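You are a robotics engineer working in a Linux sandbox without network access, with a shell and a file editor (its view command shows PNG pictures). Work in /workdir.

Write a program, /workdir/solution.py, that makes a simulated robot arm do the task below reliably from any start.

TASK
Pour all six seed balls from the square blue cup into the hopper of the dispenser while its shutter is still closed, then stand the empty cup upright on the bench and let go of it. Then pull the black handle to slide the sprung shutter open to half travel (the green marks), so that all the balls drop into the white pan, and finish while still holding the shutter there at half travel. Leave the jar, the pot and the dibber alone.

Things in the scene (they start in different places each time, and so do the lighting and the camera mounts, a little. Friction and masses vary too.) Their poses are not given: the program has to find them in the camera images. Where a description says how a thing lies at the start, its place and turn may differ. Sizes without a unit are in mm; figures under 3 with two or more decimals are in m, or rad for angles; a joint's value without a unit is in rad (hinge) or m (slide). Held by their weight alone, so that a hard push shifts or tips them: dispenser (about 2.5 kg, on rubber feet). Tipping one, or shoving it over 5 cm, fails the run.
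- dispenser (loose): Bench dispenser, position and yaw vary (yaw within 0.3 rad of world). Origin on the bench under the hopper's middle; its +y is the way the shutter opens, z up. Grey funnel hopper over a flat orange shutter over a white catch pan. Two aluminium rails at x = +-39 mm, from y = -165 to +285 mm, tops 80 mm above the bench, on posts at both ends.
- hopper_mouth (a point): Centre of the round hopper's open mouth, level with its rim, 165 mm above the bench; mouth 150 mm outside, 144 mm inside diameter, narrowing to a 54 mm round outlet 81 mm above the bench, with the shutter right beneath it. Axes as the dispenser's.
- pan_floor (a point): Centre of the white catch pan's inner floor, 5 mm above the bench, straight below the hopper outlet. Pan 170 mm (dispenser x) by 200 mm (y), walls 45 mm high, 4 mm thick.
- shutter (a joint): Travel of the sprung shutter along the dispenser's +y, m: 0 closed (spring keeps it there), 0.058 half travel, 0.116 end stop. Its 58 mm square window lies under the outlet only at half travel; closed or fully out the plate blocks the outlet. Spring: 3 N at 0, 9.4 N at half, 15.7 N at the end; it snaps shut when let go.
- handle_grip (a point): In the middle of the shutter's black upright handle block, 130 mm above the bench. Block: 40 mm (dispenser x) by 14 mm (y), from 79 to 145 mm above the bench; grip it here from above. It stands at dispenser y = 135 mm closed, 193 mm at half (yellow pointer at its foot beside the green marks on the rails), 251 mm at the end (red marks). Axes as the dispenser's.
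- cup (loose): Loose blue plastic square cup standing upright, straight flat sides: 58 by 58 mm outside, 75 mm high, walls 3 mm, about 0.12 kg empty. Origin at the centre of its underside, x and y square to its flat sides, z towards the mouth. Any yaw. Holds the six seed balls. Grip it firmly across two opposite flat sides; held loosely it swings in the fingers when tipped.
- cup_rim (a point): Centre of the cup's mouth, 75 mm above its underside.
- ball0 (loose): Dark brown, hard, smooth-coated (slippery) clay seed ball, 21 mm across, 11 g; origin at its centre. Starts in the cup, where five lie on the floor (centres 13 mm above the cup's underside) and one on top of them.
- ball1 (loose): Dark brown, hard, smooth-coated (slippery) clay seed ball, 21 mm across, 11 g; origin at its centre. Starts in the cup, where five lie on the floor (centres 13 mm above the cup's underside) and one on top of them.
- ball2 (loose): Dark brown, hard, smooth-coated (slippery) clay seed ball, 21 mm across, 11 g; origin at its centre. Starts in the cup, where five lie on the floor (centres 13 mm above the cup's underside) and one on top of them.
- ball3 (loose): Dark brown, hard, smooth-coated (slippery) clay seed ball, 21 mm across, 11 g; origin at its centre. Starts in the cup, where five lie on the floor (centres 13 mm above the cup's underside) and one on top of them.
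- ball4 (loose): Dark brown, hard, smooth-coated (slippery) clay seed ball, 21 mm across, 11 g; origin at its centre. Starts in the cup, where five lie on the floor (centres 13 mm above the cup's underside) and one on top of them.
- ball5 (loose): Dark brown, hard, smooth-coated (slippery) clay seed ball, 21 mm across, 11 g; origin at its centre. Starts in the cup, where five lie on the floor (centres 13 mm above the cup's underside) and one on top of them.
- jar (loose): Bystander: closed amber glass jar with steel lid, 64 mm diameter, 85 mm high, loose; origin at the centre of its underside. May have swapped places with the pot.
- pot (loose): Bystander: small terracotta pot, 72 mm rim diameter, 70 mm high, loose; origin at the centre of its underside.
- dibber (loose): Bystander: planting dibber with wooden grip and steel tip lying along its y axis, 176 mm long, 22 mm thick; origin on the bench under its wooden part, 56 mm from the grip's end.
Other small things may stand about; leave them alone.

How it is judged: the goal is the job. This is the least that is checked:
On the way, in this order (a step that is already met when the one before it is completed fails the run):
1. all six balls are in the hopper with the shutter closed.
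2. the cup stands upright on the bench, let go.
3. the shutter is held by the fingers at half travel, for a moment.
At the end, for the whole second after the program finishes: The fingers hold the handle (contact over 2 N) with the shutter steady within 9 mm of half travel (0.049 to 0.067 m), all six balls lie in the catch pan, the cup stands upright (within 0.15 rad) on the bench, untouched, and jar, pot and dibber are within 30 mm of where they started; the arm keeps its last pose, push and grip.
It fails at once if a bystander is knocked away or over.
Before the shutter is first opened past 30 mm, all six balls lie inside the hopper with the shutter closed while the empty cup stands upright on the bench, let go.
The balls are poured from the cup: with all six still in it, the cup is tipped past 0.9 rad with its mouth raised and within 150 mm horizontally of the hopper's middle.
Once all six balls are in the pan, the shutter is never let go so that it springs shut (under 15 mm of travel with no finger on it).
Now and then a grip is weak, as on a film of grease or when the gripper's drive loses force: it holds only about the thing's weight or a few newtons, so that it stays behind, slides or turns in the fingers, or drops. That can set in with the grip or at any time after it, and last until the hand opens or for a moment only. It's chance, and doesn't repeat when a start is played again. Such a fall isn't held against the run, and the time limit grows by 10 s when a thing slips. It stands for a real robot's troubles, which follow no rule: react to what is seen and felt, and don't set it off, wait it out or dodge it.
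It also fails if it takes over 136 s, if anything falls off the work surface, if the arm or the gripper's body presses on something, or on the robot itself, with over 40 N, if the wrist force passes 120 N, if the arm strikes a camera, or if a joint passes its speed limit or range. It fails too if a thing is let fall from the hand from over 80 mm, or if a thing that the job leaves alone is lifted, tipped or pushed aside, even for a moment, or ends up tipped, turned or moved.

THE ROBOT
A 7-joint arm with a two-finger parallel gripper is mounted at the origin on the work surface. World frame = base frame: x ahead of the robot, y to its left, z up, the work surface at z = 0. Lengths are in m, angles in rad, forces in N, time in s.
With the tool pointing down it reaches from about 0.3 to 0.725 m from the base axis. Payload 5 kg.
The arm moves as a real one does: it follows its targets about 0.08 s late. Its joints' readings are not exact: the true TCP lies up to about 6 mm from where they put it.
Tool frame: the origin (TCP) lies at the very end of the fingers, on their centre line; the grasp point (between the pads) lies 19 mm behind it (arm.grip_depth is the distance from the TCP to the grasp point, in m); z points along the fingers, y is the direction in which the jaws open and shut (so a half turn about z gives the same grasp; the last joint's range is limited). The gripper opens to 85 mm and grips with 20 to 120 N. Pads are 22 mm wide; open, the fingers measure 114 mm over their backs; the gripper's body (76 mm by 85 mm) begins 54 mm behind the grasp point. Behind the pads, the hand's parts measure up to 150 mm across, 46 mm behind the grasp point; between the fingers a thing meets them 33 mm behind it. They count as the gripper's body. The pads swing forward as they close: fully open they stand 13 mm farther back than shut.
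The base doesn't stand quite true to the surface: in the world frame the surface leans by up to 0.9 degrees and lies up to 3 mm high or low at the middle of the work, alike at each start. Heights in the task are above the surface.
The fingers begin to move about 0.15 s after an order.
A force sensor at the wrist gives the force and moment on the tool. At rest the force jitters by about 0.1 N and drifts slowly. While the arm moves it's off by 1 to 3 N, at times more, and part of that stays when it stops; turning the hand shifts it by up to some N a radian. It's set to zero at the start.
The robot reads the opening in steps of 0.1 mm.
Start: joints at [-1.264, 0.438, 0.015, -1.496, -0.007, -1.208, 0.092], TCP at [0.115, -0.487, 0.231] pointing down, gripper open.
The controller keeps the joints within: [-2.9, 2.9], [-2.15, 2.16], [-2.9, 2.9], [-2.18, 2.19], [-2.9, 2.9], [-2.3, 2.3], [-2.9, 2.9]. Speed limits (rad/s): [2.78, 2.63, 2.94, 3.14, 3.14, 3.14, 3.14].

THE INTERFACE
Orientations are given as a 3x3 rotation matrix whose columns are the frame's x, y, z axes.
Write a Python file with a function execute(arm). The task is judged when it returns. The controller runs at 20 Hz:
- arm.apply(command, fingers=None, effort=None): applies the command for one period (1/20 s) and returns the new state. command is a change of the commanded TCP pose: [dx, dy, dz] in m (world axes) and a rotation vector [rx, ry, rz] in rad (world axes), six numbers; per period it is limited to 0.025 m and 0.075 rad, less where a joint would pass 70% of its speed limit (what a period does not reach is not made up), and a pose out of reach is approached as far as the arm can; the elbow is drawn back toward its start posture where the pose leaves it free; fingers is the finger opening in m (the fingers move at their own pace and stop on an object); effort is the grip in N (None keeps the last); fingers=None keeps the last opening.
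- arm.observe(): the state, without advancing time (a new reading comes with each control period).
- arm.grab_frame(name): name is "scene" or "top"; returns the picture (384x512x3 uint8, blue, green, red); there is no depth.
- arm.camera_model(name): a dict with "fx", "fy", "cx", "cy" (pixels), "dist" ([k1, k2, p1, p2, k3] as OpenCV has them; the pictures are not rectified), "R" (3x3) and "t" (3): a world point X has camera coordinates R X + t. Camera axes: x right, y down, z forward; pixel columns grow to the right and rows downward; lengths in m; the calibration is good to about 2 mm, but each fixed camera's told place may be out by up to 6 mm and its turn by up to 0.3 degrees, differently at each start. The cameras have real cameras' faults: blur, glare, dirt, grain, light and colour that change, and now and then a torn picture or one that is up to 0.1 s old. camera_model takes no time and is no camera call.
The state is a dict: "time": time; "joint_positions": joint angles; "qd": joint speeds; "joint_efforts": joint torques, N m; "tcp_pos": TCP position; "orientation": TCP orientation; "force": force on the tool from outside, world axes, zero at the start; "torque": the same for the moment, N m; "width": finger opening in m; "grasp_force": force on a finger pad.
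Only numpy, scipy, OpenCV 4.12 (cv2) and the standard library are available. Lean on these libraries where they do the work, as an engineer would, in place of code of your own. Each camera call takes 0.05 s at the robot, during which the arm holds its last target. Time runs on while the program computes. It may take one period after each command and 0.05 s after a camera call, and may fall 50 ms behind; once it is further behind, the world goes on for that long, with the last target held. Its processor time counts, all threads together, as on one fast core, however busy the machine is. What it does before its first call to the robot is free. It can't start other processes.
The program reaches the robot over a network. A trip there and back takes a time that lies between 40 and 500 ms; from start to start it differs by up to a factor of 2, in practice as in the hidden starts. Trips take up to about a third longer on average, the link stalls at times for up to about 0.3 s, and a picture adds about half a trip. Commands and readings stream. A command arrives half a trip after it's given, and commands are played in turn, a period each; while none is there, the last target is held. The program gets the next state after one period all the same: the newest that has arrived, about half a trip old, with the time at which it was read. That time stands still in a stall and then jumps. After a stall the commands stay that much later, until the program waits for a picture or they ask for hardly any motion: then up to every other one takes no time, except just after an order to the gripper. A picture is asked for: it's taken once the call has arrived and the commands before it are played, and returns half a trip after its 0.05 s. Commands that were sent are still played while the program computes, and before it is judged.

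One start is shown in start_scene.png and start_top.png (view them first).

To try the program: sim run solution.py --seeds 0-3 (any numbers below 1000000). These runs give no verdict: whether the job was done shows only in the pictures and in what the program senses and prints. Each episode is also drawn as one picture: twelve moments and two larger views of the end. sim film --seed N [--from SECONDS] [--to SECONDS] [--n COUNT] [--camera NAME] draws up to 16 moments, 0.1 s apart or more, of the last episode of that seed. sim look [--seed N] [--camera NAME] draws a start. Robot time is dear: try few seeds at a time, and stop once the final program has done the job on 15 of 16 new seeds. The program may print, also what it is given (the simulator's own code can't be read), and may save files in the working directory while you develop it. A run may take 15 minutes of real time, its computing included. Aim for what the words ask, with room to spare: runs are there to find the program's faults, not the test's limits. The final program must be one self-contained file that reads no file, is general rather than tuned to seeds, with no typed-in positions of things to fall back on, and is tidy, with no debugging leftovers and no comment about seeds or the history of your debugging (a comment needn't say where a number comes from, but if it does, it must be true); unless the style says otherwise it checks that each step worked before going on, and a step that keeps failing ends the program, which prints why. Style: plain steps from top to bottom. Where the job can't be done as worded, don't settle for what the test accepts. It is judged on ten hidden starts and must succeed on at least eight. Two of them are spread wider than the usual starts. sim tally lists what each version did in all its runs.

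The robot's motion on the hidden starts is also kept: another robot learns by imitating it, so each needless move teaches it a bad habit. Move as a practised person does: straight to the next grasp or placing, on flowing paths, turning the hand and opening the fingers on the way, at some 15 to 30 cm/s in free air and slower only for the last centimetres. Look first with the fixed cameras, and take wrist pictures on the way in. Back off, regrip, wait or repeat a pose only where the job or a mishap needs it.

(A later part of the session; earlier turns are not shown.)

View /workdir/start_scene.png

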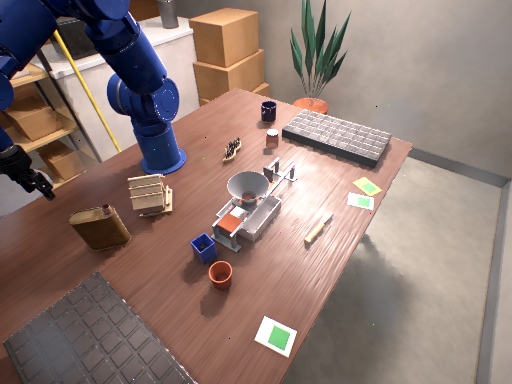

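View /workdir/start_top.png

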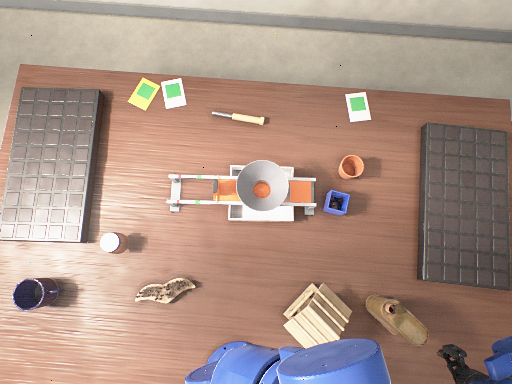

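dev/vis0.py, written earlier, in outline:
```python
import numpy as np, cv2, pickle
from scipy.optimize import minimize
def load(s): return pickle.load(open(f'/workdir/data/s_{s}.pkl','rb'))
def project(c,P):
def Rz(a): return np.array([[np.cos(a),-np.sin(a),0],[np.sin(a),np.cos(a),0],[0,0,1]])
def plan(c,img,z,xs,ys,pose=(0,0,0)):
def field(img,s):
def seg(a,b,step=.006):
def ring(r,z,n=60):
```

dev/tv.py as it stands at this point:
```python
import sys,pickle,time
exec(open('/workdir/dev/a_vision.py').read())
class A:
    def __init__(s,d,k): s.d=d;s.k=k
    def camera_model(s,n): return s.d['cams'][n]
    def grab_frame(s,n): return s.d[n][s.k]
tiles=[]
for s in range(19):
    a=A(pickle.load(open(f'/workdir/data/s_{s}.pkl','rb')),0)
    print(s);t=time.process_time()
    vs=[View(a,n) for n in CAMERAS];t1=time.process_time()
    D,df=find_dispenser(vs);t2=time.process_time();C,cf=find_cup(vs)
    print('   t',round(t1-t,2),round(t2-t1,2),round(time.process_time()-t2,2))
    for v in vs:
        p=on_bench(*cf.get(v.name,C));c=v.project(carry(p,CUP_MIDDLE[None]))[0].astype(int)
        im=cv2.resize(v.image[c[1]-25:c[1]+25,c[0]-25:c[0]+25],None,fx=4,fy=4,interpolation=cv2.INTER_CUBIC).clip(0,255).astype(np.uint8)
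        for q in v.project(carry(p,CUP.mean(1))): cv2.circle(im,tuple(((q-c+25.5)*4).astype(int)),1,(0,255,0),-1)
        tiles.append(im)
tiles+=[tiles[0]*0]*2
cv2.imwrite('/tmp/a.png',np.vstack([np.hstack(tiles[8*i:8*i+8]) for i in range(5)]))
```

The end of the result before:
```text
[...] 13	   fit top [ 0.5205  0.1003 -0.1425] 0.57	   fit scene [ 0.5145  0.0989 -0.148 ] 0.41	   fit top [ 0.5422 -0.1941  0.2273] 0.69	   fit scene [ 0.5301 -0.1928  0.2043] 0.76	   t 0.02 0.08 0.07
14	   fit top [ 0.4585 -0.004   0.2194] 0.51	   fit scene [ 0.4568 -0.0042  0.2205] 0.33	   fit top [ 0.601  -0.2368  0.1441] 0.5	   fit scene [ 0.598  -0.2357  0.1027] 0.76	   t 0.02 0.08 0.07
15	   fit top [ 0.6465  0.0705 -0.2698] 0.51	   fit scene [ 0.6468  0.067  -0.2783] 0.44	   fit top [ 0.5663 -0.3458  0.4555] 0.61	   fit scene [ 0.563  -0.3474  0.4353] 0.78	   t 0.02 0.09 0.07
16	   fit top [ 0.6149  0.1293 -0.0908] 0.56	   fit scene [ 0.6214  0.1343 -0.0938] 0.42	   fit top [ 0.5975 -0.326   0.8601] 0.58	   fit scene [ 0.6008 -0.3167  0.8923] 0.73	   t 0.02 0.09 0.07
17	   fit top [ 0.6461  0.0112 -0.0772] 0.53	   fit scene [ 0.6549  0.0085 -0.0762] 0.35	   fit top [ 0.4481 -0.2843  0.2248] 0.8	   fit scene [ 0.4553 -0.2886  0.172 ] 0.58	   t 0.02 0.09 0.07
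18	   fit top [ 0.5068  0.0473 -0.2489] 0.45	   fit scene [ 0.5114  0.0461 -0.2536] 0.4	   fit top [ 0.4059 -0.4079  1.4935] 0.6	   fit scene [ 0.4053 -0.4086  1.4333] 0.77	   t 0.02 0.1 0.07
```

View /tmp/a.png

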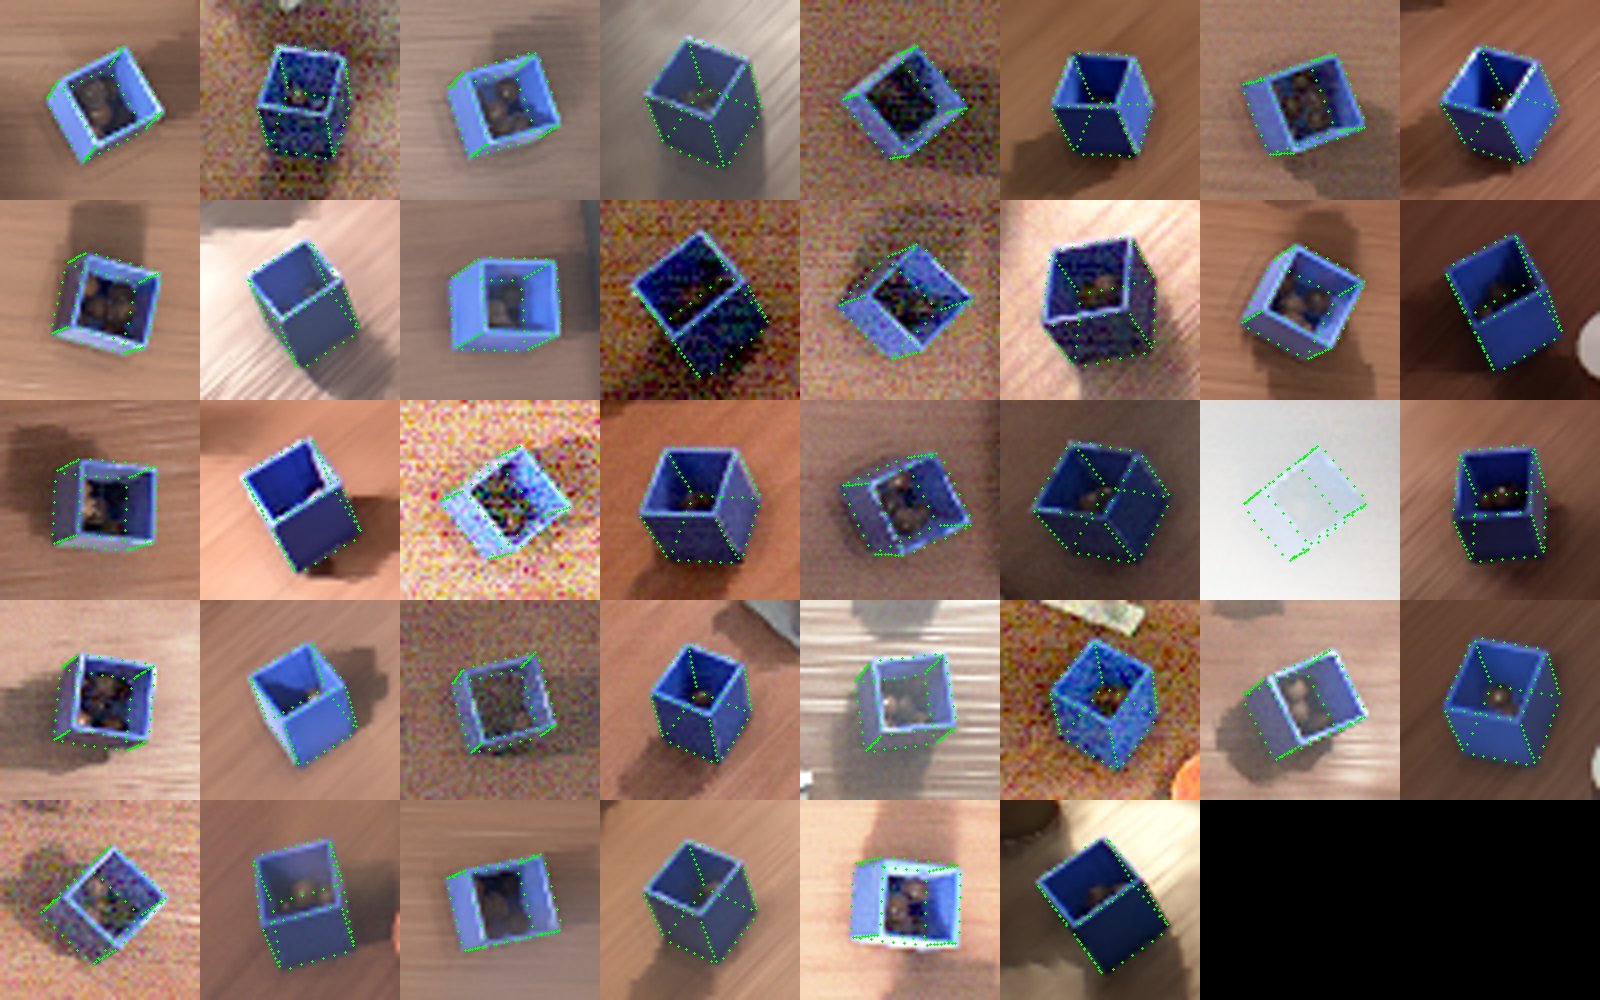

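```bash
cd /workdir; cat > /tmp/t.py <<'E'
import sys;sys.path.insert(0,'/workdir/dev')
from vis0 import *
d=load(3)
xs=np.arange(.8,0,-.001);ys=np.arange(.1,-.8,-.001)
o=[]
for z in (0.0,.05,.13):
    a=[plan(d['cams'][n],d[n][0],z,xs,ys) for n in('top','scene')]
    im=np.hstack(a)
    for k in range(2):
      for y in np.arange(0,-.8,-.1): cv2.putText(im,'%.1f'%y,(int((.1-y)*1000)+900*k,12),0,.5,(0,255,255))
      for x in np.arange(.1,.8,.1): cv2.putText(im,'%.1f'%x,(900*k,int((.8-x)*1000)),0,.5,(0,255,255))
    o.append(im[300:])
cv2.imwrite('/tmp/a.png',np.vstack(o))
def tri(a,b):
    P=[np.array([[c['fx'],0,c['cx']],[0,c['fy'],c['cy']],[0,0,1]])@np.c_[c['R'],c['t']] for c in(d['cams']['top'],d['cams']['scene'])]
    X=cv2.triangulatePoints(P[0],P[1],np.array(a,float),np.array(b,float));return (X[:3]/X[3]).ravel()
print(tri((399,288),(100,204)))
E
python3 /tmp/t.py
```

View /tmp/a.png

```text
[ 0.24909908 -0.38687502  0.16639727]
```

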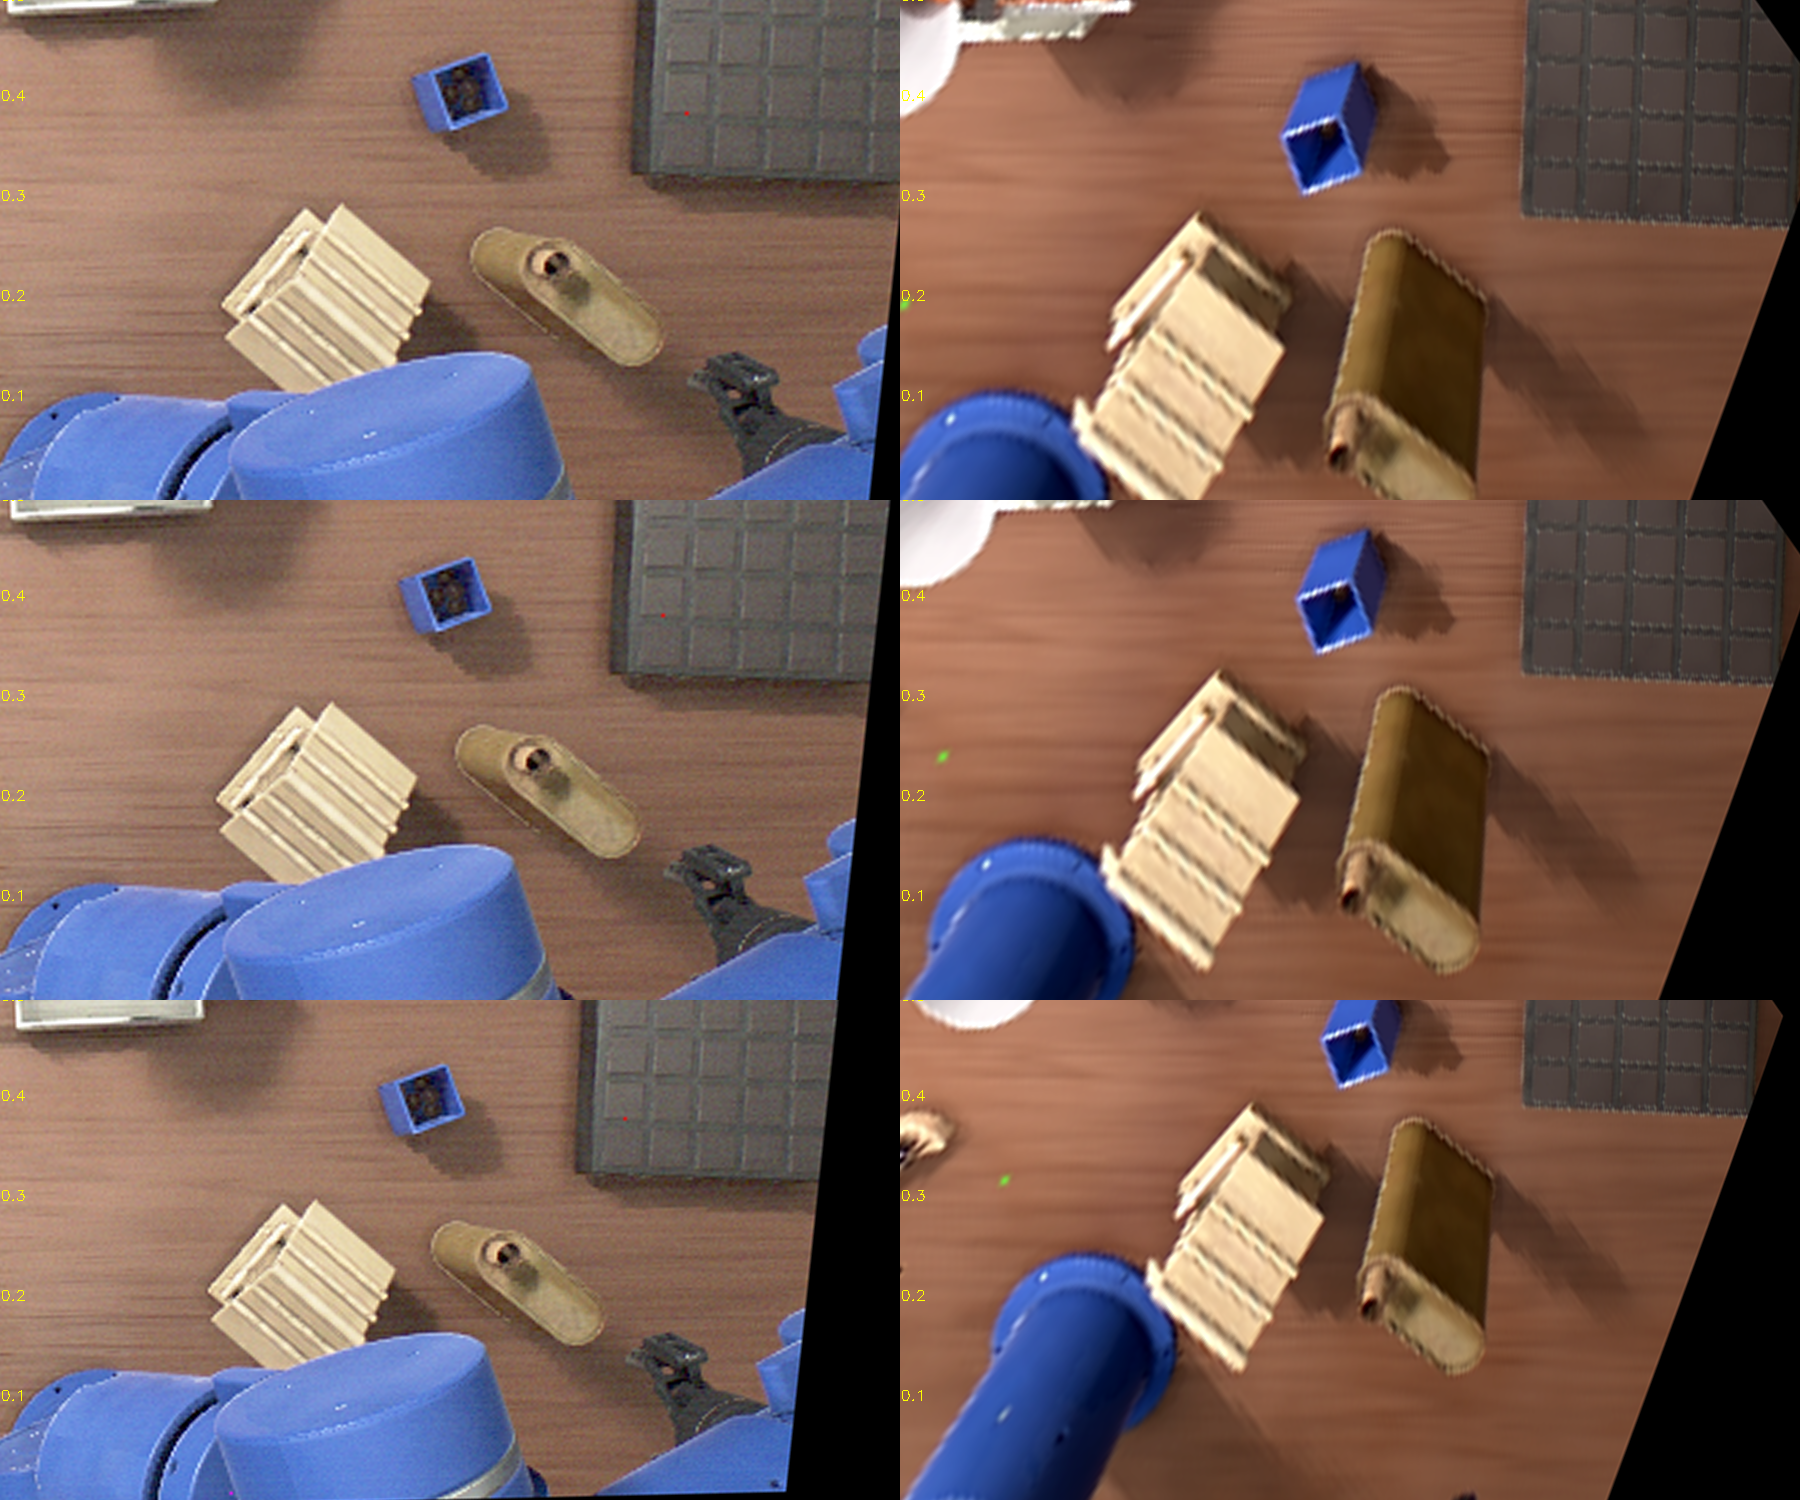

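```bash
cd /workdir; cat > dev/b_motion.py <<'E'


# ---------------------------------------------------------------- the arm

FAST, SLOW, TURN_RATE = 0.27, 0.07, 1.2


def pose_of(state):
    pose = shift(*state["tcp_pos"])
    pose[:3, :3] = state["orientation"]
    return pose


def trajectory(start, legs, blend=0.5):
    """A pose per period along legs of (pose, speed, turn rate), with the corners rounded over `blend` s."""
    poses = np.array([start] + [leg[0] for leg in legs])
    rotations = Rotation.from_matrix(poses[:, :3, :3])
    distances = np.linalg.norm(np.diff(poses[:, :3, 3], axis=0), axis=1)
    angles = (rotations[:-1].inv() * rotations[1:]).magnitude()
    durations = np.maximum(distances / [leg[1] for leg in legs], angles / [leg[2] for leg in legs])
    knots = np.r_[0, np.cumsum(durations + 1e-6)]
    times = np.clip(np.arange(-blend / 2, knots[-1] + blend / 2 + PERIOD, PERIOD), 0, knots[-1])
    raw = np.tile(np.eye(4), (len(times), 1, 1))
    raw[:, :3, :3] = Slerp(knots, rotations)(times).as_matrix()
    raw[:, :3, 3] = np.transpose([np.interp(times, knots, poses[:, k, 3]) for k in range(3)])
    window = np.hanning(2 * round(blend / PERIOD / 2) + 3)[1:-1]
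    path = convolve1d(raw, window / window.sum(), axis=0, mode="nearest")
    path[:, :3, :3] = Rotation.from_matrix(path[:, :3, :3]).as_matrix()
    return path


def leg(pose, speed=FAST, turn_rate=TURN_RATE):
    return pose, speed, turn_rate


class Hand:
    """Streams poses to the arm and keeps track of the one last ordered."""

    def __init__(self, arm):
        self.arm = arm
        self.state = arm.observe()
        self.pose = pose_of(self.state)

    def step(self, pose, fingers=None, effort=None):
        rotation = Rotation.from_matrix(pose[:3, :3] @ self.pose[:3, :3].T).as_rotvec()
        self.state = self.arm.apply(np.r_[pose[:3, 3] - self.pose[:3, 3], rotation], fingers, effort)
        self.pose = pose

    def move(self, legs, fingers=None, abort=None, blend=0.5):
        for pose in trajectory(self.pose, legs, blend):
            self.step(pose, fingers)
            fingers = None
        return True

    def wait(self, seconds):
        for _ in range(round(seconds / PERIOD)):
            self.step(self.pose)
E
cat > dev/c_v1.py <<'E'

def execute(arm):
    views = [View(arm, n) for n in CAMERAS]
    D, _ = find_dispenser(views); C, _ = find_cup(views)
    hand = Hand(arm)
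    yaw = np.pi/2+0.3 + (C[2] - np.pi/2-0.3 + np.pi/4) % (np.pi/2) - np.pi/4
    cup = on_bench(C[0], C[1], yaw); disp = on_bench(*D)
    G = shift(-0.006, 0, 0.056) @ turn("y", np.pi - np.pi/4) @ shift(z=arm.grip_depth)
    print(arm.grip_depth, yaw)
    grasp = cup @ G
    over = cup @ shift(-0.05, 0, 0.18) @ G
    hand.move([leg(over), leg(cup @ shift(-0.02, 0, 0.045) @ G), leg(grasp, SLOW)])
    hand.wait(0.6); View(arm,'scene'); View(arm,'top')
    hand.step(hand.pose, 0.0, 50); hand.wait(1.2)
    print(hand.state['width'], hand.state['force'], hand.state['grasp_force'])
    psi = heading(D) + np.pi/2
    def pour(t):
        return on_bench(D[0], D[1], psi) @ shift(-0.025, 0, HOPPER_HEIGHT+0.018+CUP_HEIGHT*max(np.cos(t),0)) @ turn("y", t) @ shift(-CUP_WIDTH/2, 0, -CUP_HEIGHT) @ G
    hand.move([leg(shift(z=0.02)@grasp, 0.1), leg(shift(z=0.17)@grasp), leg(pour(0.5))])
    View(arm,'scene'); View(arm,'top')
    hand.move([leg(pour(t), FAST, 1.0 if t<1.3 else 0.6) for t in np.linspace(0.6,1.95,10)])
    View(arm,'scene'); View(arm,'top')
    hand.move([leg(pour(t)) for t in np.linspace(1.8,0.5,10)]+[leg(shift(z=0.17)@grasp), leg(shift(z=0.025)@grasp), leg(grasp, SLOW)])
    hand.wait(0.6); print(hand.state['force'])
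    hand.step(hand.pose, 0.085); hand.wait(0.5)
    H = lambda y,z: disp @ shift(0,y,z) @ turn("x", np.pi) @ shift(z=arm.grip_depth)
    hand.move([leg(cup @ shift(-0.02, 0, 0.045) @ G, 0.15), leg(shift(z=0.19)@grasp), leg(H(0.145,0.24))])
    hand.step(hand.pose, 0.052)
    View(arm,'scene'); View(arm,'top')
    hand.move([leg(H(0.145,0.175)), leg(H(0.145,0.136),0.04)])
    hand.wait(0.6); print(hand.state['force']); View(arm,'scene')
    hand.step(hand.pose, 0.0, 50); hand.wait(1.0)
    print(hand.state['width'], hand.state['force'], hand.state['grasp_force'])
    hand.move([leg(H(0.193,0.136),SLOW)])
    hand.wait(1.0); print(hand.state['force'])
    View(arm,'scene'); View(arm,'top')
E
cat > dev/z_log.py <<'E'

_execute = execute
class _Rec:
    def __init__(s, arm):
        s.a = arm; s.grip_depth = arm.grip_depth; s.log = []; s.frames = []; s.cams = {}
    def apply(s, c, fingers=None, effort=None):
        st = s.a.apply(c, fingers, effort); s.log.append((np.array(c), fingers, effort, st)); return st
    def observe(s): return s.a.observe()
    def camera_model(s, n):
        s.cams[n] = s.a.camera_model(n); return s.cams[n]
    def grab_frame(s, n):
        f = s.a.grab_frame(n); s.frames.append((n, len(s.log), s.a.observe(), f)); return f
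def execute(arm):
    import pickle
    r = _Rec(arm)
    try: _execute(r)
    finally:
        tag = '%08d' % (abs(r.cams['top']['t'][0]) * 1e9 % 1e8)
        pickle.dump(dict(log=r.log, frames=r.frames, cams=r.cams), open(f'/workdir/data/r_{tag}.pkl', 'wb'))
        print('TAG', tag)
E
cat dev/a_vision.py dev/b_motion.py dev/c_v1.py dev/z_log.py > dev/v1.py; time sim run dev/v1.py --seeds 3; ls pics
```

```text
seed 3: stopped at 6.05 s: the arm or the gripper's body pressed on something with over 40 N (gripper body on cup_c4) (6.05 s, 0.12 s of it while the program computed)
  peaks (forces smoothed over 0.04 s; joint_speed as a share of its limit): {'wrist_N': 41.6, 'joint_speed': 0.77}
  printed:
       fit top [ 0.5741 -0.007   0.0513] 0.54
       fit scene [ 0.572  -0.0014  0.0426] 0.4
       fit top [ 0.4052 -0.3478  0.3525] 0.82
       fit scene [ 0.4022 -0.3395  0.324 ] 0.74
    0.0187 1.9090712929481195
    TAG 02095053
seed 3 drawn, picture: /workdir/pics/film_20_3.png
1 run
film_20_3.png
look_1.png
look_2.png

real	0m13.434s
user	0m0.034s
sys	0m0.011s
```

View /workdir/pics/film_20_3.png

```bash
cd /workdir; cat > dev/show.py <<'E'
import pickle,sys,numpy as np
np.set_printoptions(linewidth=220,suppress=True,precision=3)
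d=pickle.load(open(f'/workdir/data/r_{sys.argv[1]}.pkl','rb'))
a,b,k=(int(x) for x in sys.argv[2:5])
p=None
for i,(c,f,e,s) in enumerate(d['log']):
    p=s['tcp_pos']+c[:3] if p is None else p+c[:3]
    if a<=i<b and (i%k==0 or f is not None): print(i,'%.2f'%s['time'],p*1000,s['tcp_pos']*1000,np.round(s['force'],1),np.round(s['torque'],2),'%.1f %.1f'%(s['width']*1000,s['grasp_force']),np.round(s['joint_positions'],2),f or '')
print([(n,i,round(s['time'],2)) for n,i,s,_ in d['frames']])
E
python3 dev/show.py 02095053 0 1000 2
```

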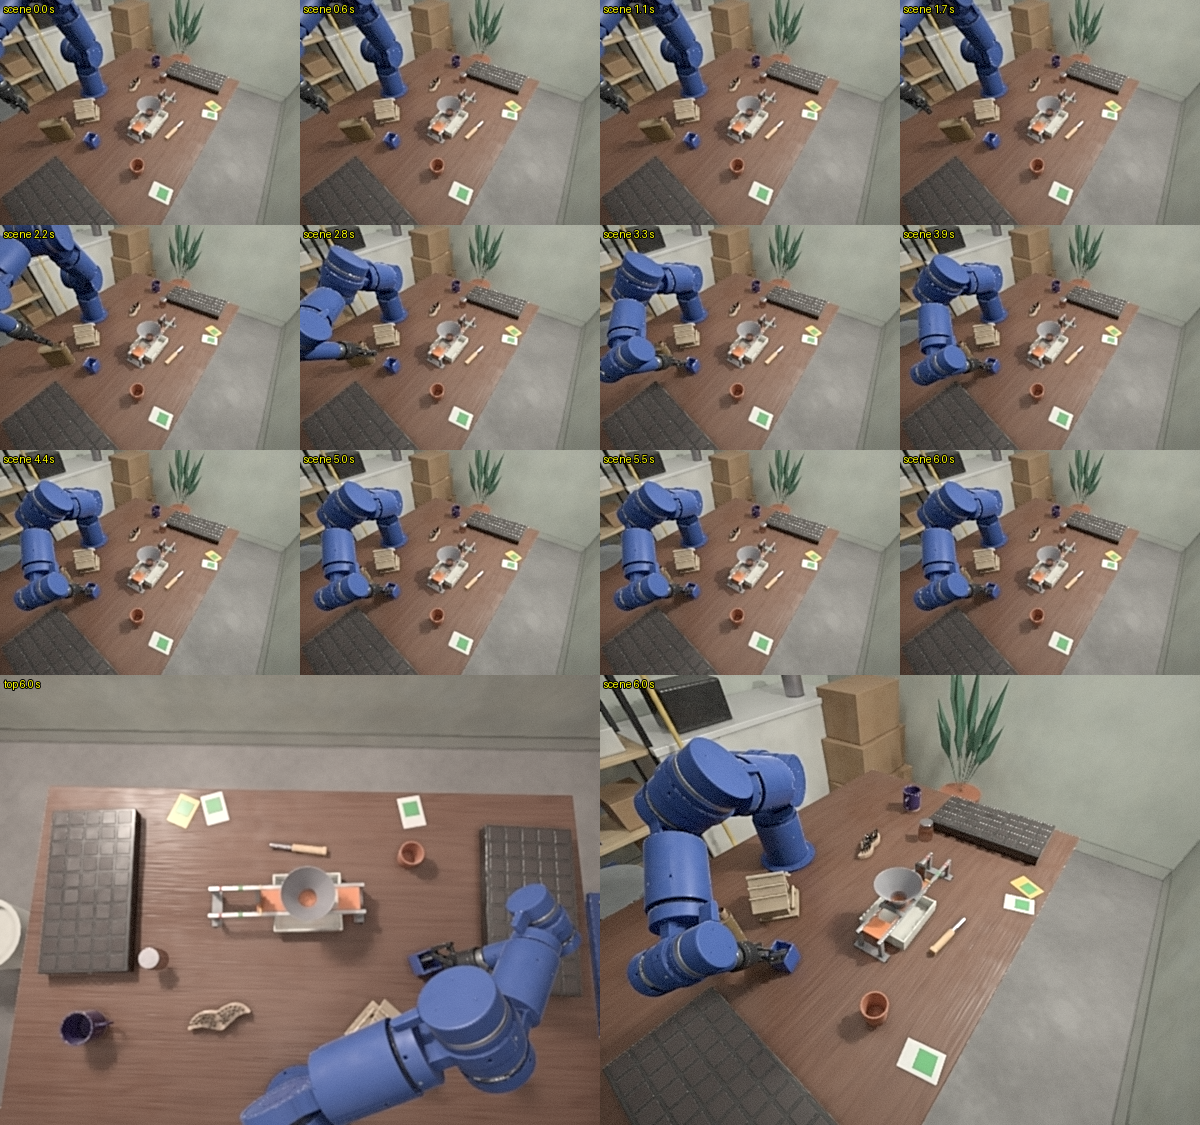

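```text
0 0.99 [ 114.82  -486.246  230.774] [ 114.82  -486.246  230.774] [ 0.1 -0.2 -0.1] [ 0.01  0.   -0.01] 85.4 0.0 [-1.26  0.44  0.02 -1.5  -0.01 -1.21  0.09] 
2 1.07 [ 115.639 -485.97   230.753] [ 114.815 -486.252  230.776] [-0.1 -0.1  0.1] [ 0.01  0.   -0.01] 85.4 0.0 [-1.26  0.44  0.02 -1.5  -0.01 -1.21  0.09] 
4 1.19 [ 120.72  -484.256  230.619] [ 114.82  -486.245  230.767] [-0.1  0.1  0.1] [ 0.  0. -0.] 85.4 0.0 [-1.26  0.44  0.02 -1.5  -0.01 -1.21  0.09] 
6 1.27 [ 133.507 -479.942  230.282] [ 114.818 -486.25   230.775] [ 0.1  0.2 -0.1] [ 0. -0.  0.] 85.4 0.0 [-1.26  0.44  0.02 -1.5  -0.01 -1.21  0.09] 
8 1.39 [ 154.002 -473.029  229.741] [ 114.827 -486.246  230.775] [-0.   0.  -0.1] [-0. -0. -0.] 85.4 0.0 [-1.26  0.44  0.02 -1.5  -0.01 -1.21  0.09] 
10 1.48 [ 178.759 -464.677  229.088] [ 115.094 -487.073  231.666] [ 0.3 -0.9 -1.3] [-0.04  0.01 -0.  ] 85.4 0.0 [-1.26  0.44  0.02 -1.49 -0.01 -1.21  0.09] 
12 1.58 [ 204.335 -456.05   228.413] [ 118.236 -484.561  235.204] [-2.2 -0.5  0.7] [ 0.01  0.07 -0.  ] 85.4 0.0 [-1.26  0.44  0.02 -1.48 -0.01 -1.24  0.11] 
14 1.67 [ 229.91  -447.422  227.739] [ 128.283 -482.725  236.638] [-1.3 -0.5  0.5] [-0.07  0.02  0.  ] 85.4 0.0 [-1.25  0.45  0.03 -1.45 -0.01 -1.27  0.13] 
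16 1.77 [ 255.486 -438.795  227.064] [ 144.406 -475.932  236.303] [-1.  -0.4  1.2] [-0.03  0.06  0.  ] 85.4 0.0 [-1.23  0.48  0.05 -1.41 -0.02 -1.33  0.16] 
18 1.88 [ 281.062 -430.168  226.39 ] [ 171.162 -467.923  236.081] [ 0.6 -1.8 -2.1] [-0.1  -0.01  0.  ] 85.4 0.0 [-1.2   0.53  0.09 -1.33 -0.02 -1.42  0.21] 
20 1.99 [ 306.637 -421.54   225.715] [ 203.44  -458.155  234.276] [ 0.1  1.  -0.1] [-0.14 -0.06 -0.  ] 85.4 0.0 [-1.17  0.6   0.14 -1.23 -0.03 -1.53  0.27] 
22 2.09 [ 332.213 -412.913  225.04 ] [ 229.28  -449.246  233.017] [-0.6 -0.5  0.5] [-0.18 -0.05 -0.  ] 85.4 0.0 [-1.15  0.66  0.18 -1.14 -0.03 -1.63  0.31] 
24 2.17 [ 357.742 -404.29   224.323] [ 250.255 -442.189  232.607] [-0.9  1.  -1.7] [-0.22 -0.06 -0.  ] 85.4 0.0 [-1.14  0.71  0.22 -1.05 -0.03 -1.72  0.35] 
26 2.28 [ 381.922 -395.82   222.345] [ 277.515 -433.178  232.365] [1.8 0.1 0.1] [-0.27 -0.08 -0.  ] 85.4 0.0 [-1.11  0.79  0.27 -0.93 -0.04 -1.83  0.41] 
28 2.39 [ 400.874 -387.94   215.489] [ 304.535 -424.174  232.243] [-2.2 -0.2  2.8] [-0.31 -0.11 -0.  ] 85.4 0.0 [-1.09  0.87  0.34 -0.79 -0.05 -1.96  0.46] 
30 2.49 [ 411.361 -381.013  200.734] [ 328.364 -416.281  232.797] [-0.9 -1.5 -1.2] [-0.32 -0.12 -0.01] 85.4 0.0 [-1.06  0.96  0.41 -0.62 -0.08 -2.1   0.52] 
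32 2.58 [ 414.026 -374.968  178.677] [ 348.34  -412.598  229.992] [ 1.4 -0.9  0.9] [-0.25 -0.13 -0.02] 85.4 0.0 [-1.03  1.06  0.52 -0.44 -0.15 -2.23  0.57] 
34 2.69 [ 412.745 -369.369  152.945] [ 365.432 -402.485  212.185] [ 2.3 -0.4 -4.2] [-0.49 -0.22 -0.04] 85.4 0.0 [-1.06  1.1   0.73 -0.42 -0.28 -2.27  0.65] 
36 2.79 [ 410.837 -363.945  127.296] [ 370.03  -392.255  209.855] [-0.2 -0.3 -1.8] [-0.44 -0.14  0.01] 85.4 0.0 [-1.12  1.1   0.95 -0.5  -0.39 -2.29  0.73] 
38 2.89 [ 409.1   -359.007  105.06 ] [ 380.99  -386.818  208.449] [-0.8  0.1  1.4] [-0.31 -0.13 -0.01] 85.4 0.0 [-1.17  1.11  1.11 -0.54 -0.46 -2.3   0.77] 
40 2.98 [ 407.665 -354.929   88.863] [ 386.831 -382.524  188.505] [ 1.7 -0.4  0.1] [-0.4  -0.21 -0.07] 85.4 0.0 [-1.17  1.13  1.1  -0.58 -0.44 -2.25  0.78] 
42 3.08 [ 406.529 -351.699   78.617] [ 379.078 -377.821  158.147] [-3.7 -0.5 -2.2] [-0.46 -0.13  0.01] 85.4 0.0 [-1.18  1.13  1.02 -0.68 -0.41 -2.16  0.78] 
44 3.18 [ 405.555 -348.93    71.611] [ 372.621 -373.741  133.108] [-1.6  0.2 -1.3] [-0.43 -0.12  0.02] 85.4 0.0 [-1.19  1.14  0.97 -0.76 -0.38 -2.08  0.77] 
46 3.28 [ 404.611 -346.248   65.214] [ 371.436 -370.172  111.964] [ 1.8 -0.3 -0.7] [-0.42 -0.17 -0.01] 85.4 0.0 [-1.2   1.14  0.92 -0.8  -0.36 -2.02  0.76] 
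48 3.39 [ 403.668 -343.566   58.817] [ 369.021 -366.969   93.635] [-1.  -1.6 -1. ] [-0.45 -0.15 -0.  ] 85.4 0.0 [-1.19  1.15  0.89 -0.84 -0.34 -1.97  0.74] 
50 3.45 [ 402.754 -340.969   52.623] [ 367.944 -365.3     86.579] [-1.3  0.1 -0.8] [-0.44 -0.14  0.  ] 85.4 0.0 [-1.19  1.15  0.87 -0.85 -0.33 -1.95  0.73] 
52 3.58 [ 401.997 -338.816   47.488] [ 367.656 -361.156   75.773] [-1.   0.4  0.3] [-0.42 -0.15  0.  ] 85.4 0.0 [-1.18  1.16  0.83 -0.87 -0.31 -1.92  0.72] 
54 3.69 [ 401.523 -337.469   44.275] [ 366.575 -356.663   67.065] [0.4 0.1 0.2] [-0.42 -0.15 -0.01] 85.4 0.0 [-1.17  1.16  0.8  -0.89 -0.3  -1.89  0.71] 
56 3.77 [ 401.333 -336.931   42.991] [ 365.596 -353.738   61.73 ] [ 1.1  0.9 11.1] [ 0.82 -0.34 -0.06] 85.4 3.5 [-1.17  1.16  0.78 -0.9  -0.28 -1.88  0.7 ] 
58 3.88 [ 401.302 -336.843   42.781] [ 364.481 -349.669   54.752] [ 1.2  1.8 19.4] [ 1.84 -0.58 -0.15] 85.4 6.7 [-1.16  1.16  0.75 -0.91 -0.27 -1.85  0.69] 
60 3.98 [ 401.302 -336.843   42.78 ] [ 363.865 -347.867   49.264] [ 1.  -0.1  9.9] [ 0.64 -0.38 -0.07] 85.4 3.4 [-1.15  1.16  0.73 -0.92 -0.26 -1.84  0.68] 
62 4.08 [ 401.302 -336.843   42.78 ] [ 362.901 -346.552   45.449] [-0.2 -0.4  2.5] [-0.16 -0.24 -0.03] 85.4 0.5 [-1.15  1.17  0.72 -0.92 -0.25 -1.83  0.67] 
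64 4.19 [ 401.302 -336.843   42.78 ] [ 362.024 -344.358   44.512] [ 2.6  0.1 27.5] [ 2.32 -0.93 -0.22] 85.4 0.1 [-1.14  1.17  0.7  -0.92 -0.24 -1.82  0.66] 
66 4.28 [ 401.302 -336.843   42.78 ] [ 361.432 -342.634   44.451] [ 0.2 -0.5 35.3] [ 3.   -0.82 -0.03] 85.4 0.1 [-1.13  1.17  0.69 -0.92 -0.23 -1.82  0.66] 
68 4.38 [ 401.302 -336.843   42.78 ] [ 361.358 -342.734   44.51 ] [ 0.6 -0.3 25.4] [ 2.1  -0.73 -0.09] 85.4 0.0 [-1.13  1.17  0.67 -0.91 -0.22 -1.82  0.65] 
70 4.47 [ 401.302 -336.843   42.78 ] [ 361.336 -343.019   44.63 ] [ 1.6  0.6 20.5] [ 1.67 -0.75 -0.18] 85.4 0.1 [-1.12  1.17  0.66 -0.91 -0.21 -1.82  0.65] 
72 5.59 [ 401.302 -336.843   42.78 ] [ 361.557 -343.304   44.426] [ 1.5  0.1 29.4] [ 2.51 -0.91 -0.18] 85.4 0.1 [-1.1   1.17  0.61 -0.89 -0.18 -1.82  0.62] 
74 5.67 [ 401.302 -336.843   42.78 ] [ 361.546 -343.299   44.427] [ 1.7 -0.  29.4] [ 2.51 -0.91 -0.18] 85.4 0.1 [-1.1   1.17  0.61 -0.89 -0.18 -1.82  0.62] 
76 5.79 [ 401.302 -336.843   42.78 ] [ 361.547 -343.31    44.431] [ 1.4  0.2 29.5] [ 2.5  -0.9  -0.18] 85.4 0.1 [-1.1   1.17  0.61 -0.89 -0.18 -1.82  0.62] 
78 5.89 [ 401.302 -336.843   42.78 ] [ 361.556 -343.282   44.424] [ 0.7 -0.  27.6] [ 2.28 -0.8  -0.11] 85.4 0.1 [-1.1   1.17  0.61 -0.89 -0.18 -1.82  0.62] 
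[('top', 0, 0.34), ('scene', 0, 0.82), ('scene', 72, 5.05), ('top', 72, 5.54)]
```

```bash
cd /workdir; cat > dev/kin.py <<'E'
import pickle,sys,glob,numpy as np
from scipy.optimize import least_squares
from scipy.spatial.transform import Rotation as Ro
np.set_printoptions(linewidth=220,suppress=True,precision=4)
S=[l[3] for f in glob.glob('/workdir/data/r_*.pkl') for l in pickle.load(open(f,'rb'))['log']][::2]
Q=np.array([s['joint_positions'] for s in S]);P=np.array([s['tcp_pos'] for s in S]);R=np.array([s['orientation'] for s in S])
import itertools
def frames(Q,sg):
    M=np.tile(np.eye(3),(len(Q),1,1));o=[]
    for j in range(7):
        M=M@Ro.from_rotvec(Q[:,j:j+1]*sg[j]*np.eye(3)[2 if j%2==0 else 1]).as_matrix();o.append(M)
    return o
best=[]
for sg in itertools.product((1,-1),repeat=6):
    sg=(1,)+sg;M=frames(Q,sg)[-1];E=Ro.from_matrix(M.swapaxes(1,2)@R);m=E.mean()
    best.append(((E*m.inv()).magnitude().max(),sg,m.as_rotvec()))
best.sort(key=lambda b:b[0]);print(best[:3])
sg=best[0][1];F=frames(Q,sg)
A=np.concatenate([np.tile([[0],[0],[1.]],(len(Q),1,1))]+[F[j][:,:,2:] for j in(1,3,5)],2).reshape(-1,4)
x=np.linalg.lstsq(A,P.ravel())[0];print(x,np.abs(A@x-P.ravel()).max())
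A=np.concatenate([np.tile([[0],[0],[1.]],(len(Q),1,1))]+[F[j][:,:,2:] for j in(1,3,5)]+[F[j][:,:,:1] for j in range(7)],2).reshape(-1,11)
x=np.linalg.lstsq(A,P.ravel())[0];print(x,np.abs(A@x-P.ravel()).max())
E
python3 dev/kin.py
```

```text
[(np.float64(4.325013745299456e-16), (1, 1, 1, -1, 1, -1, 1), array([-0.    ,  0.    ,  3.1411])), (np.float64(0.16638573990465969), (1, 1, -1, 1, -1, 1, -1), array([ 1.2499,  0.0003, -2.7315])), (np.float64(0.23113694614536648), (1, 1, 1, 1, 1, 1, 1), array([-1.2841,  0.2611,  2.8548]))]
[0.2301 0.5334 0.2983 0.3866] 0.04200656976308843
[ 0.3033  0.4636  0.3402  0.4148 -0.0679 -0.3907  0.1937 -0.3296  0.3633  0.1004 -0.3471] 0.01719534656555477
```

```bash
cd /workdir; cat >> dev/kin.py <<'E'
A=np.concatenate([np.tile([[0],[0],[1.]],(len(Q),1,1))]+[F[j][:,:,2:] for j in(1,3,5)]+[F[j][:,:,1:2] for j in(1,3,5)],2).reshape(-1,7)
x=np.linalg.lstsq(A,P.ravel())[0];print(x,np.abs(A@x-P.ravel()).max())
E
python3 dev/kin.py
```

```text
[(np.float64(4.325013745299456e-16), (1, 1, 1, -1, 1, -1, 1), array([-0.    ,  0.    ,  3.1411])), (np.float64(0.16638573990465969), (1, 1, -1, 1, -1, 1, -1), array([ 1.2499,  0.0003, -2.7315])), (np.float64(0.23113694614536648), (1, 1, 1, 1, 1, 1, 1), array([-1.2841,  0.2611,  2.8548]))]
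[0.2301 0.5334 0.2983 0.3866] 0.04200656976308843
[ 0.3033  0.4636  0.3402  0.4148 -0.0679 -0.3907  0.1937 -0.3296  0.3633  0.1004 -0.3471] 0.01719534656555477
[ 0.331   0.4201  0.3407  0.3588  0.0998 -0.0827 -0.0598] 8.326672684688674e-16
```

```bash
cd /workdir; cat > dev/model.py <<'E'
import numpy as np
from scipy.spatial.transform import Rotation as Ro
Q0=np.array([-1.2637,0.4381,0.0151,-1.4968,-0.0067,-1.208,0.0917])
LO=np.array([-2.9,-2.15,-2.9,-2.18,-2.9,-2.3,-2.9]);HI=np.array([2.9,2.16,2.9,2.19,2.9,2.3,2.9])
VM=np.array([2.78,2.63,2.94,3.14,3.14,3.14,3.14])
AX=np.array([[0,0,1],[0,1,0],[0,0,1],[0,-1,0],[0,0,1],[0,-1,0],[0,0,1.]])
OFF=np.array([[0,0,.331],[0,.0998,.4201],[0,0,0],[0,-.0827,.3407],[0,0,0],[0,-.0598,.3588],[0,0,0]])
def fk(q):
    Rs=Ro.from_rotvec(AX*q[:,None]).as_matrix();M=np.eye(3);p=np.zeros(3);o=[];a=[]
    for j in range(7):
        o.append(p);a.append(M@AX[j]);M=M@Rs[j];p=p+M@OFF[j]
    o=np.array(o);a=np.array(a)
    return p,M@np.diag([-1,-1,1.]),np.vstack([np.cross(a,p-o).T,a.T]),o
def follow(path,q=Q0,k=.02):
    out=[]
    for T in path:
        for it in range(2):
            p,R,J,o=fk(q);e=np.r_[T[:3,3]-p,Ro.from_matrix(T[:3,:3]@R.T).as_rotvec()]
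            Ji=J.T@np.linalg.inv(J@J.T+1e-4*np.eye(6))
            q=q+Ji@e+(k*(np.eye(7)-Ji@J)@(Q0-q) if it==0 else 0)
        out.append(q)
    return np.array(out)
if __name__=='__main__':
    import pickle
    np.set_printoptions(linewidth=220,suppress=True,precision=2)
    L=pickle.load(open('/workdir/data/r_02095053.pkl','rb'))['log']
    path=[]
    for l in L:
        T=np.eye(4);T[:3,3]=l[3]['tcp_pos'];T[:3,:3]=l[3]['orientation'];path.append(T)
    for k in(0,.01,.02,.03,.05):
        q=follow(path,k=k);print(k,[q[i]-L[i][3]['joint_positions'] for i in(28,55,70)])
E
python3 dev/model.py
```

```text
0 [array([ 0.,  0., -0.,  0.,  0., -0., -0.]), array([ 0.24,  0.07, -0.56,  0.24,  0.37, -0.04, -0.23]), array([ 0.2 ,  0.07, -0.45,  0.19,  0.31, -0.04, -0.19])]
0.01 [array([ 0.,  0., -0.,  0.,  0., -0., -0.]), array([ 0.16,  0.03, -0.35,  0.15,  0.23, -0.01, -0.15]), array([ 0.12,  0.03, -0.25,  0.11,  0.16, -0.01, -0.11])]
0.02 [array([ 0.,  0., -0.,  0.,  0., -0., -0.]), array([ 0.14,  0.02, -0.3 ,  0.13,  0.19, -0.01, -0.13]), array([ 0.1 ,  0.02, -0.21,  0.09,  0.14, -0.01, -0.09])]
0.03 [array([ 0.,  0., -0.,  0.,  0., -0., -0.]), array([ 0.13,  0.02, -0.27,  0.12,  0.17, -0.01, -0.12]), array([ 0.1 ,  0.02, -0.21,  0.09,  0.14, -0.01, -0.09])]
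0.05 [array([ 0.,  0., -0.,  0.,  0., -0., -0.]), array([ 0.13,  0.02, -0.27,  0.12,  0.17, -0.01, -0.12]), array([ 0.1 ,  0.02, -0.22,  0.09,  0.15, -0.01, -0.1 ])]
```

```bash
cd /workdir; cat > /tmp/t.py <<'E'
import sys;sys.path.insert(0,'/workdir/dev')
exec(open('/workdir/dev/a_vision.py').read());exec(open('/workdir/dev/b_motion.py').read())
from model import *
np.set_printoptions(linewidth=220,suppress=True,precision=2)
p,R,_,_=fk(Q0);T0=shift(*p);T0[:3,:3]=R
al=np.radians(30)
G=shift(-0.006, 0, 0.056) @ turn("y", np.pi - al) @ shift(z=.0187)@turn('z',np.pi)
print('grasp')
for r in(.45,.55,.62,.68,.72):
  for lean in(60,75,90,120,150,180):
    az=-.6;cup=on_bench(r*np.cos(az),r*np.sin(az),az+np.radians(lean)+np.pi)
    path=trajectory(T0,[leg(shift(z=.17)@cup@G),leg(cup@G)])
    q=follow(path);print(r,lean,q[-1],np.abs(q[:,3]).min().round(2),np.abs(q[:,5]).max().round(2),(np.abs(np.diff(q,axis=0))/.05/VM).max().round(2))
print('pour')
for r in(.40,.5,.6,.66,.7):
  for side in(-90,-105,-120,-135,-150):
    az=.1;cup=on_bench(.5,-.3,-.54+np.radians(120)+np.pi)
    def pour(t):
        return on_bench(r*np.cos(az),r*np.sin(az),az+np.radians(side)) @ shift(-0.025, 0, HOPPER_HEIGHT+0.018+CUP_HEIGHT*max(np.cos(t),0)) @ turn("y", t) @ shift(-CUP_WIDTH/2, 0, -CUP_HEIGHT) @ G
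    path=trajectory(T0,[leg(shift(z=.17)@cup@G),leg(cup@G),leg(shift(z=.17)@cup@G)]+[leg(pour(t),FAST,1.) for t in np.linspace(.4,1.92,8)])
    q=follow(path);o=fk(q[-1])[3];print(r,side,q[-1],np.abs(q[:,3]).min().round(2),np.abs(q[:,5]).max().round(2),(np.abs(np.diff(q[-60:],axis=0))/.05/VM).max().round(2),o[3],o[5])
E
python3 /tmp/t.py
```

```text
grasp
0.45 60 [-0.11  0.97 -0.25 -1.48 -0.15 -1.11  2.5 ] 1.42 1.4 0.72
0.45 75 [-0.05  0.91 -0.23 -1.64 -0.28 -0.96  2.41] 1.5 1.27 0.68
0.45 90 [ 0.    0.85 -0.23 -1.81 -0.44 -0.78  2.36] 1.5 1.21 0.65
0.45 120 [ 0.07  0.76 -0.31 -2.15 -0.99 -0.37  2.45] 1.5 1.21 0.61
0.45 150 [-0.71  0.55  0.29 -2.54 -2.24 -0.58  2.85] 1.5 1.21 1.17
0.45 180 [-0.18  0.7  -0.34 -2.41 -0.24  0.47  0.46] 1.5 1.21 1.52
0.55 60 [-0.22  1.13 -0.2  -1.06 -0.19 -1.34  2.44] 1.0 1.59 0.63
0.55 75 [-0.15  1.06 -0.21 -1.25 -0.27 -1.15  2.3 ] 1.19 1.41 0.59
0.55 90 [-0.09  0.99 -0.23 -1.44 -0.36 -0.95  2.18] 1.39 1.23 0.54
0.55 120 [ 0.01  0.9  -0.34 -1.79 -0.58 -0.48  1.97] 1.5 1.21 0.46
0.55 150 [ 0.09  0.93 -0.56 -2.   -0.49  0.05  1.42] 1.5 1.21 0.42
0.55 180 [-0.38  0.69 -0.15 -2.13 -0.13  0.19  0.27] 1.5 1.21 0.3
0.62 60 [-0.31  1.28 -0.08 -0.67 -0.29 -1.57  2.4 ] 0.55 1.81 0.57
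0.62 75 [-0.24  1.19 -0.15 -0.92 -0.31 -1.33  2.24] 0.84 1.57 0.52
0.62 90 [-0.18  1.1  -0.19 -1.15 -0.36 -1.1   2.09] 1.09 1.35 0.48
0.62 120 [-0.09  0.98 -0.3  -1.55 -0.49 -0.61  1.8 ] 1.5 1.21 0.38
0.62 150 [-0.06  0.93 -0.43 -1.79 -0.41 -0.12  1.26] 1.5 1.21 0.28
0.62 180 [-0.44  0.75 -0.09 -1.92 -0.17  0.05  0.28] 1.5 1.21 0.24
0.68 60 [-0.67  1.44  1.52 -0.49 -1.81 -2.07  2.41] 0.14 2.23 6.53
0.68 75 [-0.32  1.35 -0.   -0.5  -0.44 -1.57  2.17] 0.3 1.85 0.62
0.68 90 [-0.25  1.22 -0.12 -0.85 -0.41 -1.27  2.03] 0.76 1.5 0.43
0.68 120 [-0.17  1.05 -0.24 -1.32 -0.47 -0.73  1.71] 1.26 1.21 0.33
0.68 150 [-0.17  0.97 -0.33 -1.6  -0.41 -0.26  1.19] 1.5 1.21 0.22
0.68 180 [-0.49  0.81 -0.04 -1.74 -0.21 -0.08  0.29] 1.5 1.21 0.22
0.72 60 [-0.71  1.42  1.49 -0.55 -1.85 -2.03  2.43] 0.03 2.53 13.03
0.72 75 [-0.55  1.46  1.47 -0.26 -1.91 -1.92  2.05] 0.13 2.19 4.18
0.72 90 [-0.31  1.34 -0.02 -0.56 -0.49 -1.43  1.97] 0.38 1.69 0.56
0.72 120 [-0.23  1.11 -0.19 -1.15 -0.47 -0.83  1.66] 1.08 1.21 0.3
0.72 150 [-0.23  1.   -0.27 -1.46 -0.42 -0.35  1.16] 1.42 1.21 0.19
0.72 180 [-0.53  0.85  0.   -1.61 -0.25 -0.16  0.31] 1.5 1.21 0.2
pour
0.4 -90 [-0.75  0.87  0.36 -1.67  0.82 -1.6   0.66] 1.5 1.6 0.43 [ 0.3  -0.15  0.6 ] [ 0.47 -0.25  0.32]
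0.4 -105 [-0.81  0.81  0.28 -1.86  0.99 -1.47  0.53] 1.5 1.47 0.49 [ 0.28 -0.15  0.62] [ 0.4  -0.26  0.31]
0.4 -120 [-0.86  0.77  0.19 -2.05  1.19 -1.38  0.36] 1.5 1.38 0.61 [ 0.27 -0.16  0.63] [ 0.33 -0.26  0.3 ]
0.4 -135 [-0.87  0.77  0.09 -2.25  1.43 -1.35  0.14] 1.5 1.35 0.81 [ 0.27 -0.16  0.63] [ 0.25 -0.23  0.29]
0.4 -150 [-0.83  0.85 -0.03 -2.44  1.69 -1.44 -0.15] 1.47 1.44 1.18 [ 0.29 -0.17  0.61] [ 0.18 -0.19  0.27]
0.5 -90 [-0.72  0.97  0.51 -1.4   0.8  -1.59  0.9 ] 1.4 1.59 0.32 [ 0.33 -0.15  0.57] [ 0.56 -0.24  0.33]
0.5 -105 [-0.78  0.88  0.44 -1.63  0.99 -1.4   0.76] 1.42 1.41 0.39 [ 0.3  -0.16  0.6 ] [ 0.49 -0.25  0.32]
0.5 -120 [-0.82  0.81  0.37 -1.86  1.23 -1.26  0.57] 1.32 1.34 0.52 [ 0.28 -0.15  0.62] [ 0.42 -0.24  0.31]
0.5 -135 [-0.81  0.77  0.28 -2.07  1.53 -1.2   0.33] 1.22 1.4 0.75 [ 0.27 -0.14  0.63] [ 0.35 -0.22  0.3 ]
0.5 -150 [-0.71  0.78  0.14 -2.28  1.89 -1.27  0.06] 1.14 1.45 1.17 [ 0.29 -0.12  0.63] [ 0.29 -0.18  0.28]
0.6 -90 [-0.66  1.12  0.67 -1.04  0.71 -1.63  1.15] 1.04 1.63 0.27 [ 0.36 -0.15  0.51] [ 0.65 -0.23  0.34]
0.6 -105 [-0.73  0.99  0.58 -1.35  0.91 -1.36  0.99] 1.03 1.45 0.31 [ 0.33 -0.16  0.56] [ 0.58 -0.24  0.33]
0.6 -120 [-0.78  0.89  0.53 -1.62  1.16 -1.14  0.79] 0.9 1.53 0.45 [ 0.3  -0.16  0.59] [ 0.51 -0.23  0.32]
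0.6 -135 [-0.8   0.82  0.49 -1.86  1.51 -1.    0.51] 0.76 1.61 0.69 [ 0.29 -0.15  0.62] [ 0.45 -0.2   0.31]
0.6 -150 [-0.71  0.79  0.35 -2.07  1.96 -1.04  0.19] 0.65 1.69 1.23 [ 0.29 -0.12  0.63] [ 0.39 -0.16  0.29]
0.66 -90 [-0.6   1.24  0.79 -0.74  0.6  -1.71  1.33] 0.74 1.71 0.25 [ 0.39 -0.14  0.47] [ 0.7  -0.23  0.34]
0.66 -105 [-0.69  1.08  0.67 -1.14  0.82 -1.36  1.14] 0.69 1.62 0.29 [ 0.35 -0.16  0.53] [ 0.63 -0.23  0.34]
0.66 -120 [-0.76  0.96  0.63 -1.45  1.07 -1.09  0.94] 0.47 1.75 0.42 [ 0.32 -0.16  0.57] [ 0.57 -0.22  0.33]
0.66 -135 [-0.8   0.88  0.61 -1.72  1.43 -0.88  0.65] 0.13 1.97 1.38 [ 0.3  -0.16  0.6 ] [ 0.51 -0.19  0.32]
0.66 -150 [ 0.36  1.47  1.41  1.77 -0.26 -2.07  1.64] 0.08 2.13 2.88 [0.36 0.24 0.37] [ 0.42 -0.1   0.34]
0.7 -90 [-0.52  1.36  0.98 -0.44  0.43 -1.82  1.49] 0.43 1.83 0.32 [ 0.41 -0.12  0.42] [ 0.73 -0.22  0.34]
0.7 -105 [-0.65  1.15  0.72 -0.97  0.75 -1.39  1.25] 0.2 1.89 0.85 [ 0.37 -0.15  0.5 ] [ 0.67 -0.22  0.34]
0.7 -120 [-0.03  1.34  1.73  1.09 -0.53 -2.23  1.4 ] 0.05 2.23 2.83 [0.41 0.09 0.43] [ 0.59 -0.2   0.34]
0.7 -135 [ 0.09  1.27  1.76  1.38 -0.61 -2.09  1.33] 0.01 2.15 3.7 [0.39 0.14 0.46] [ 0.52 -0.17  0.34]
0.7 -150 [-1.26  1.95  1.88 -2.26 -2.14 -0.7   3.55] 0.0 2.16 6.56 [ 0.21 -0.34  0.18] [ 0.41 -0.07  0.26]
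```

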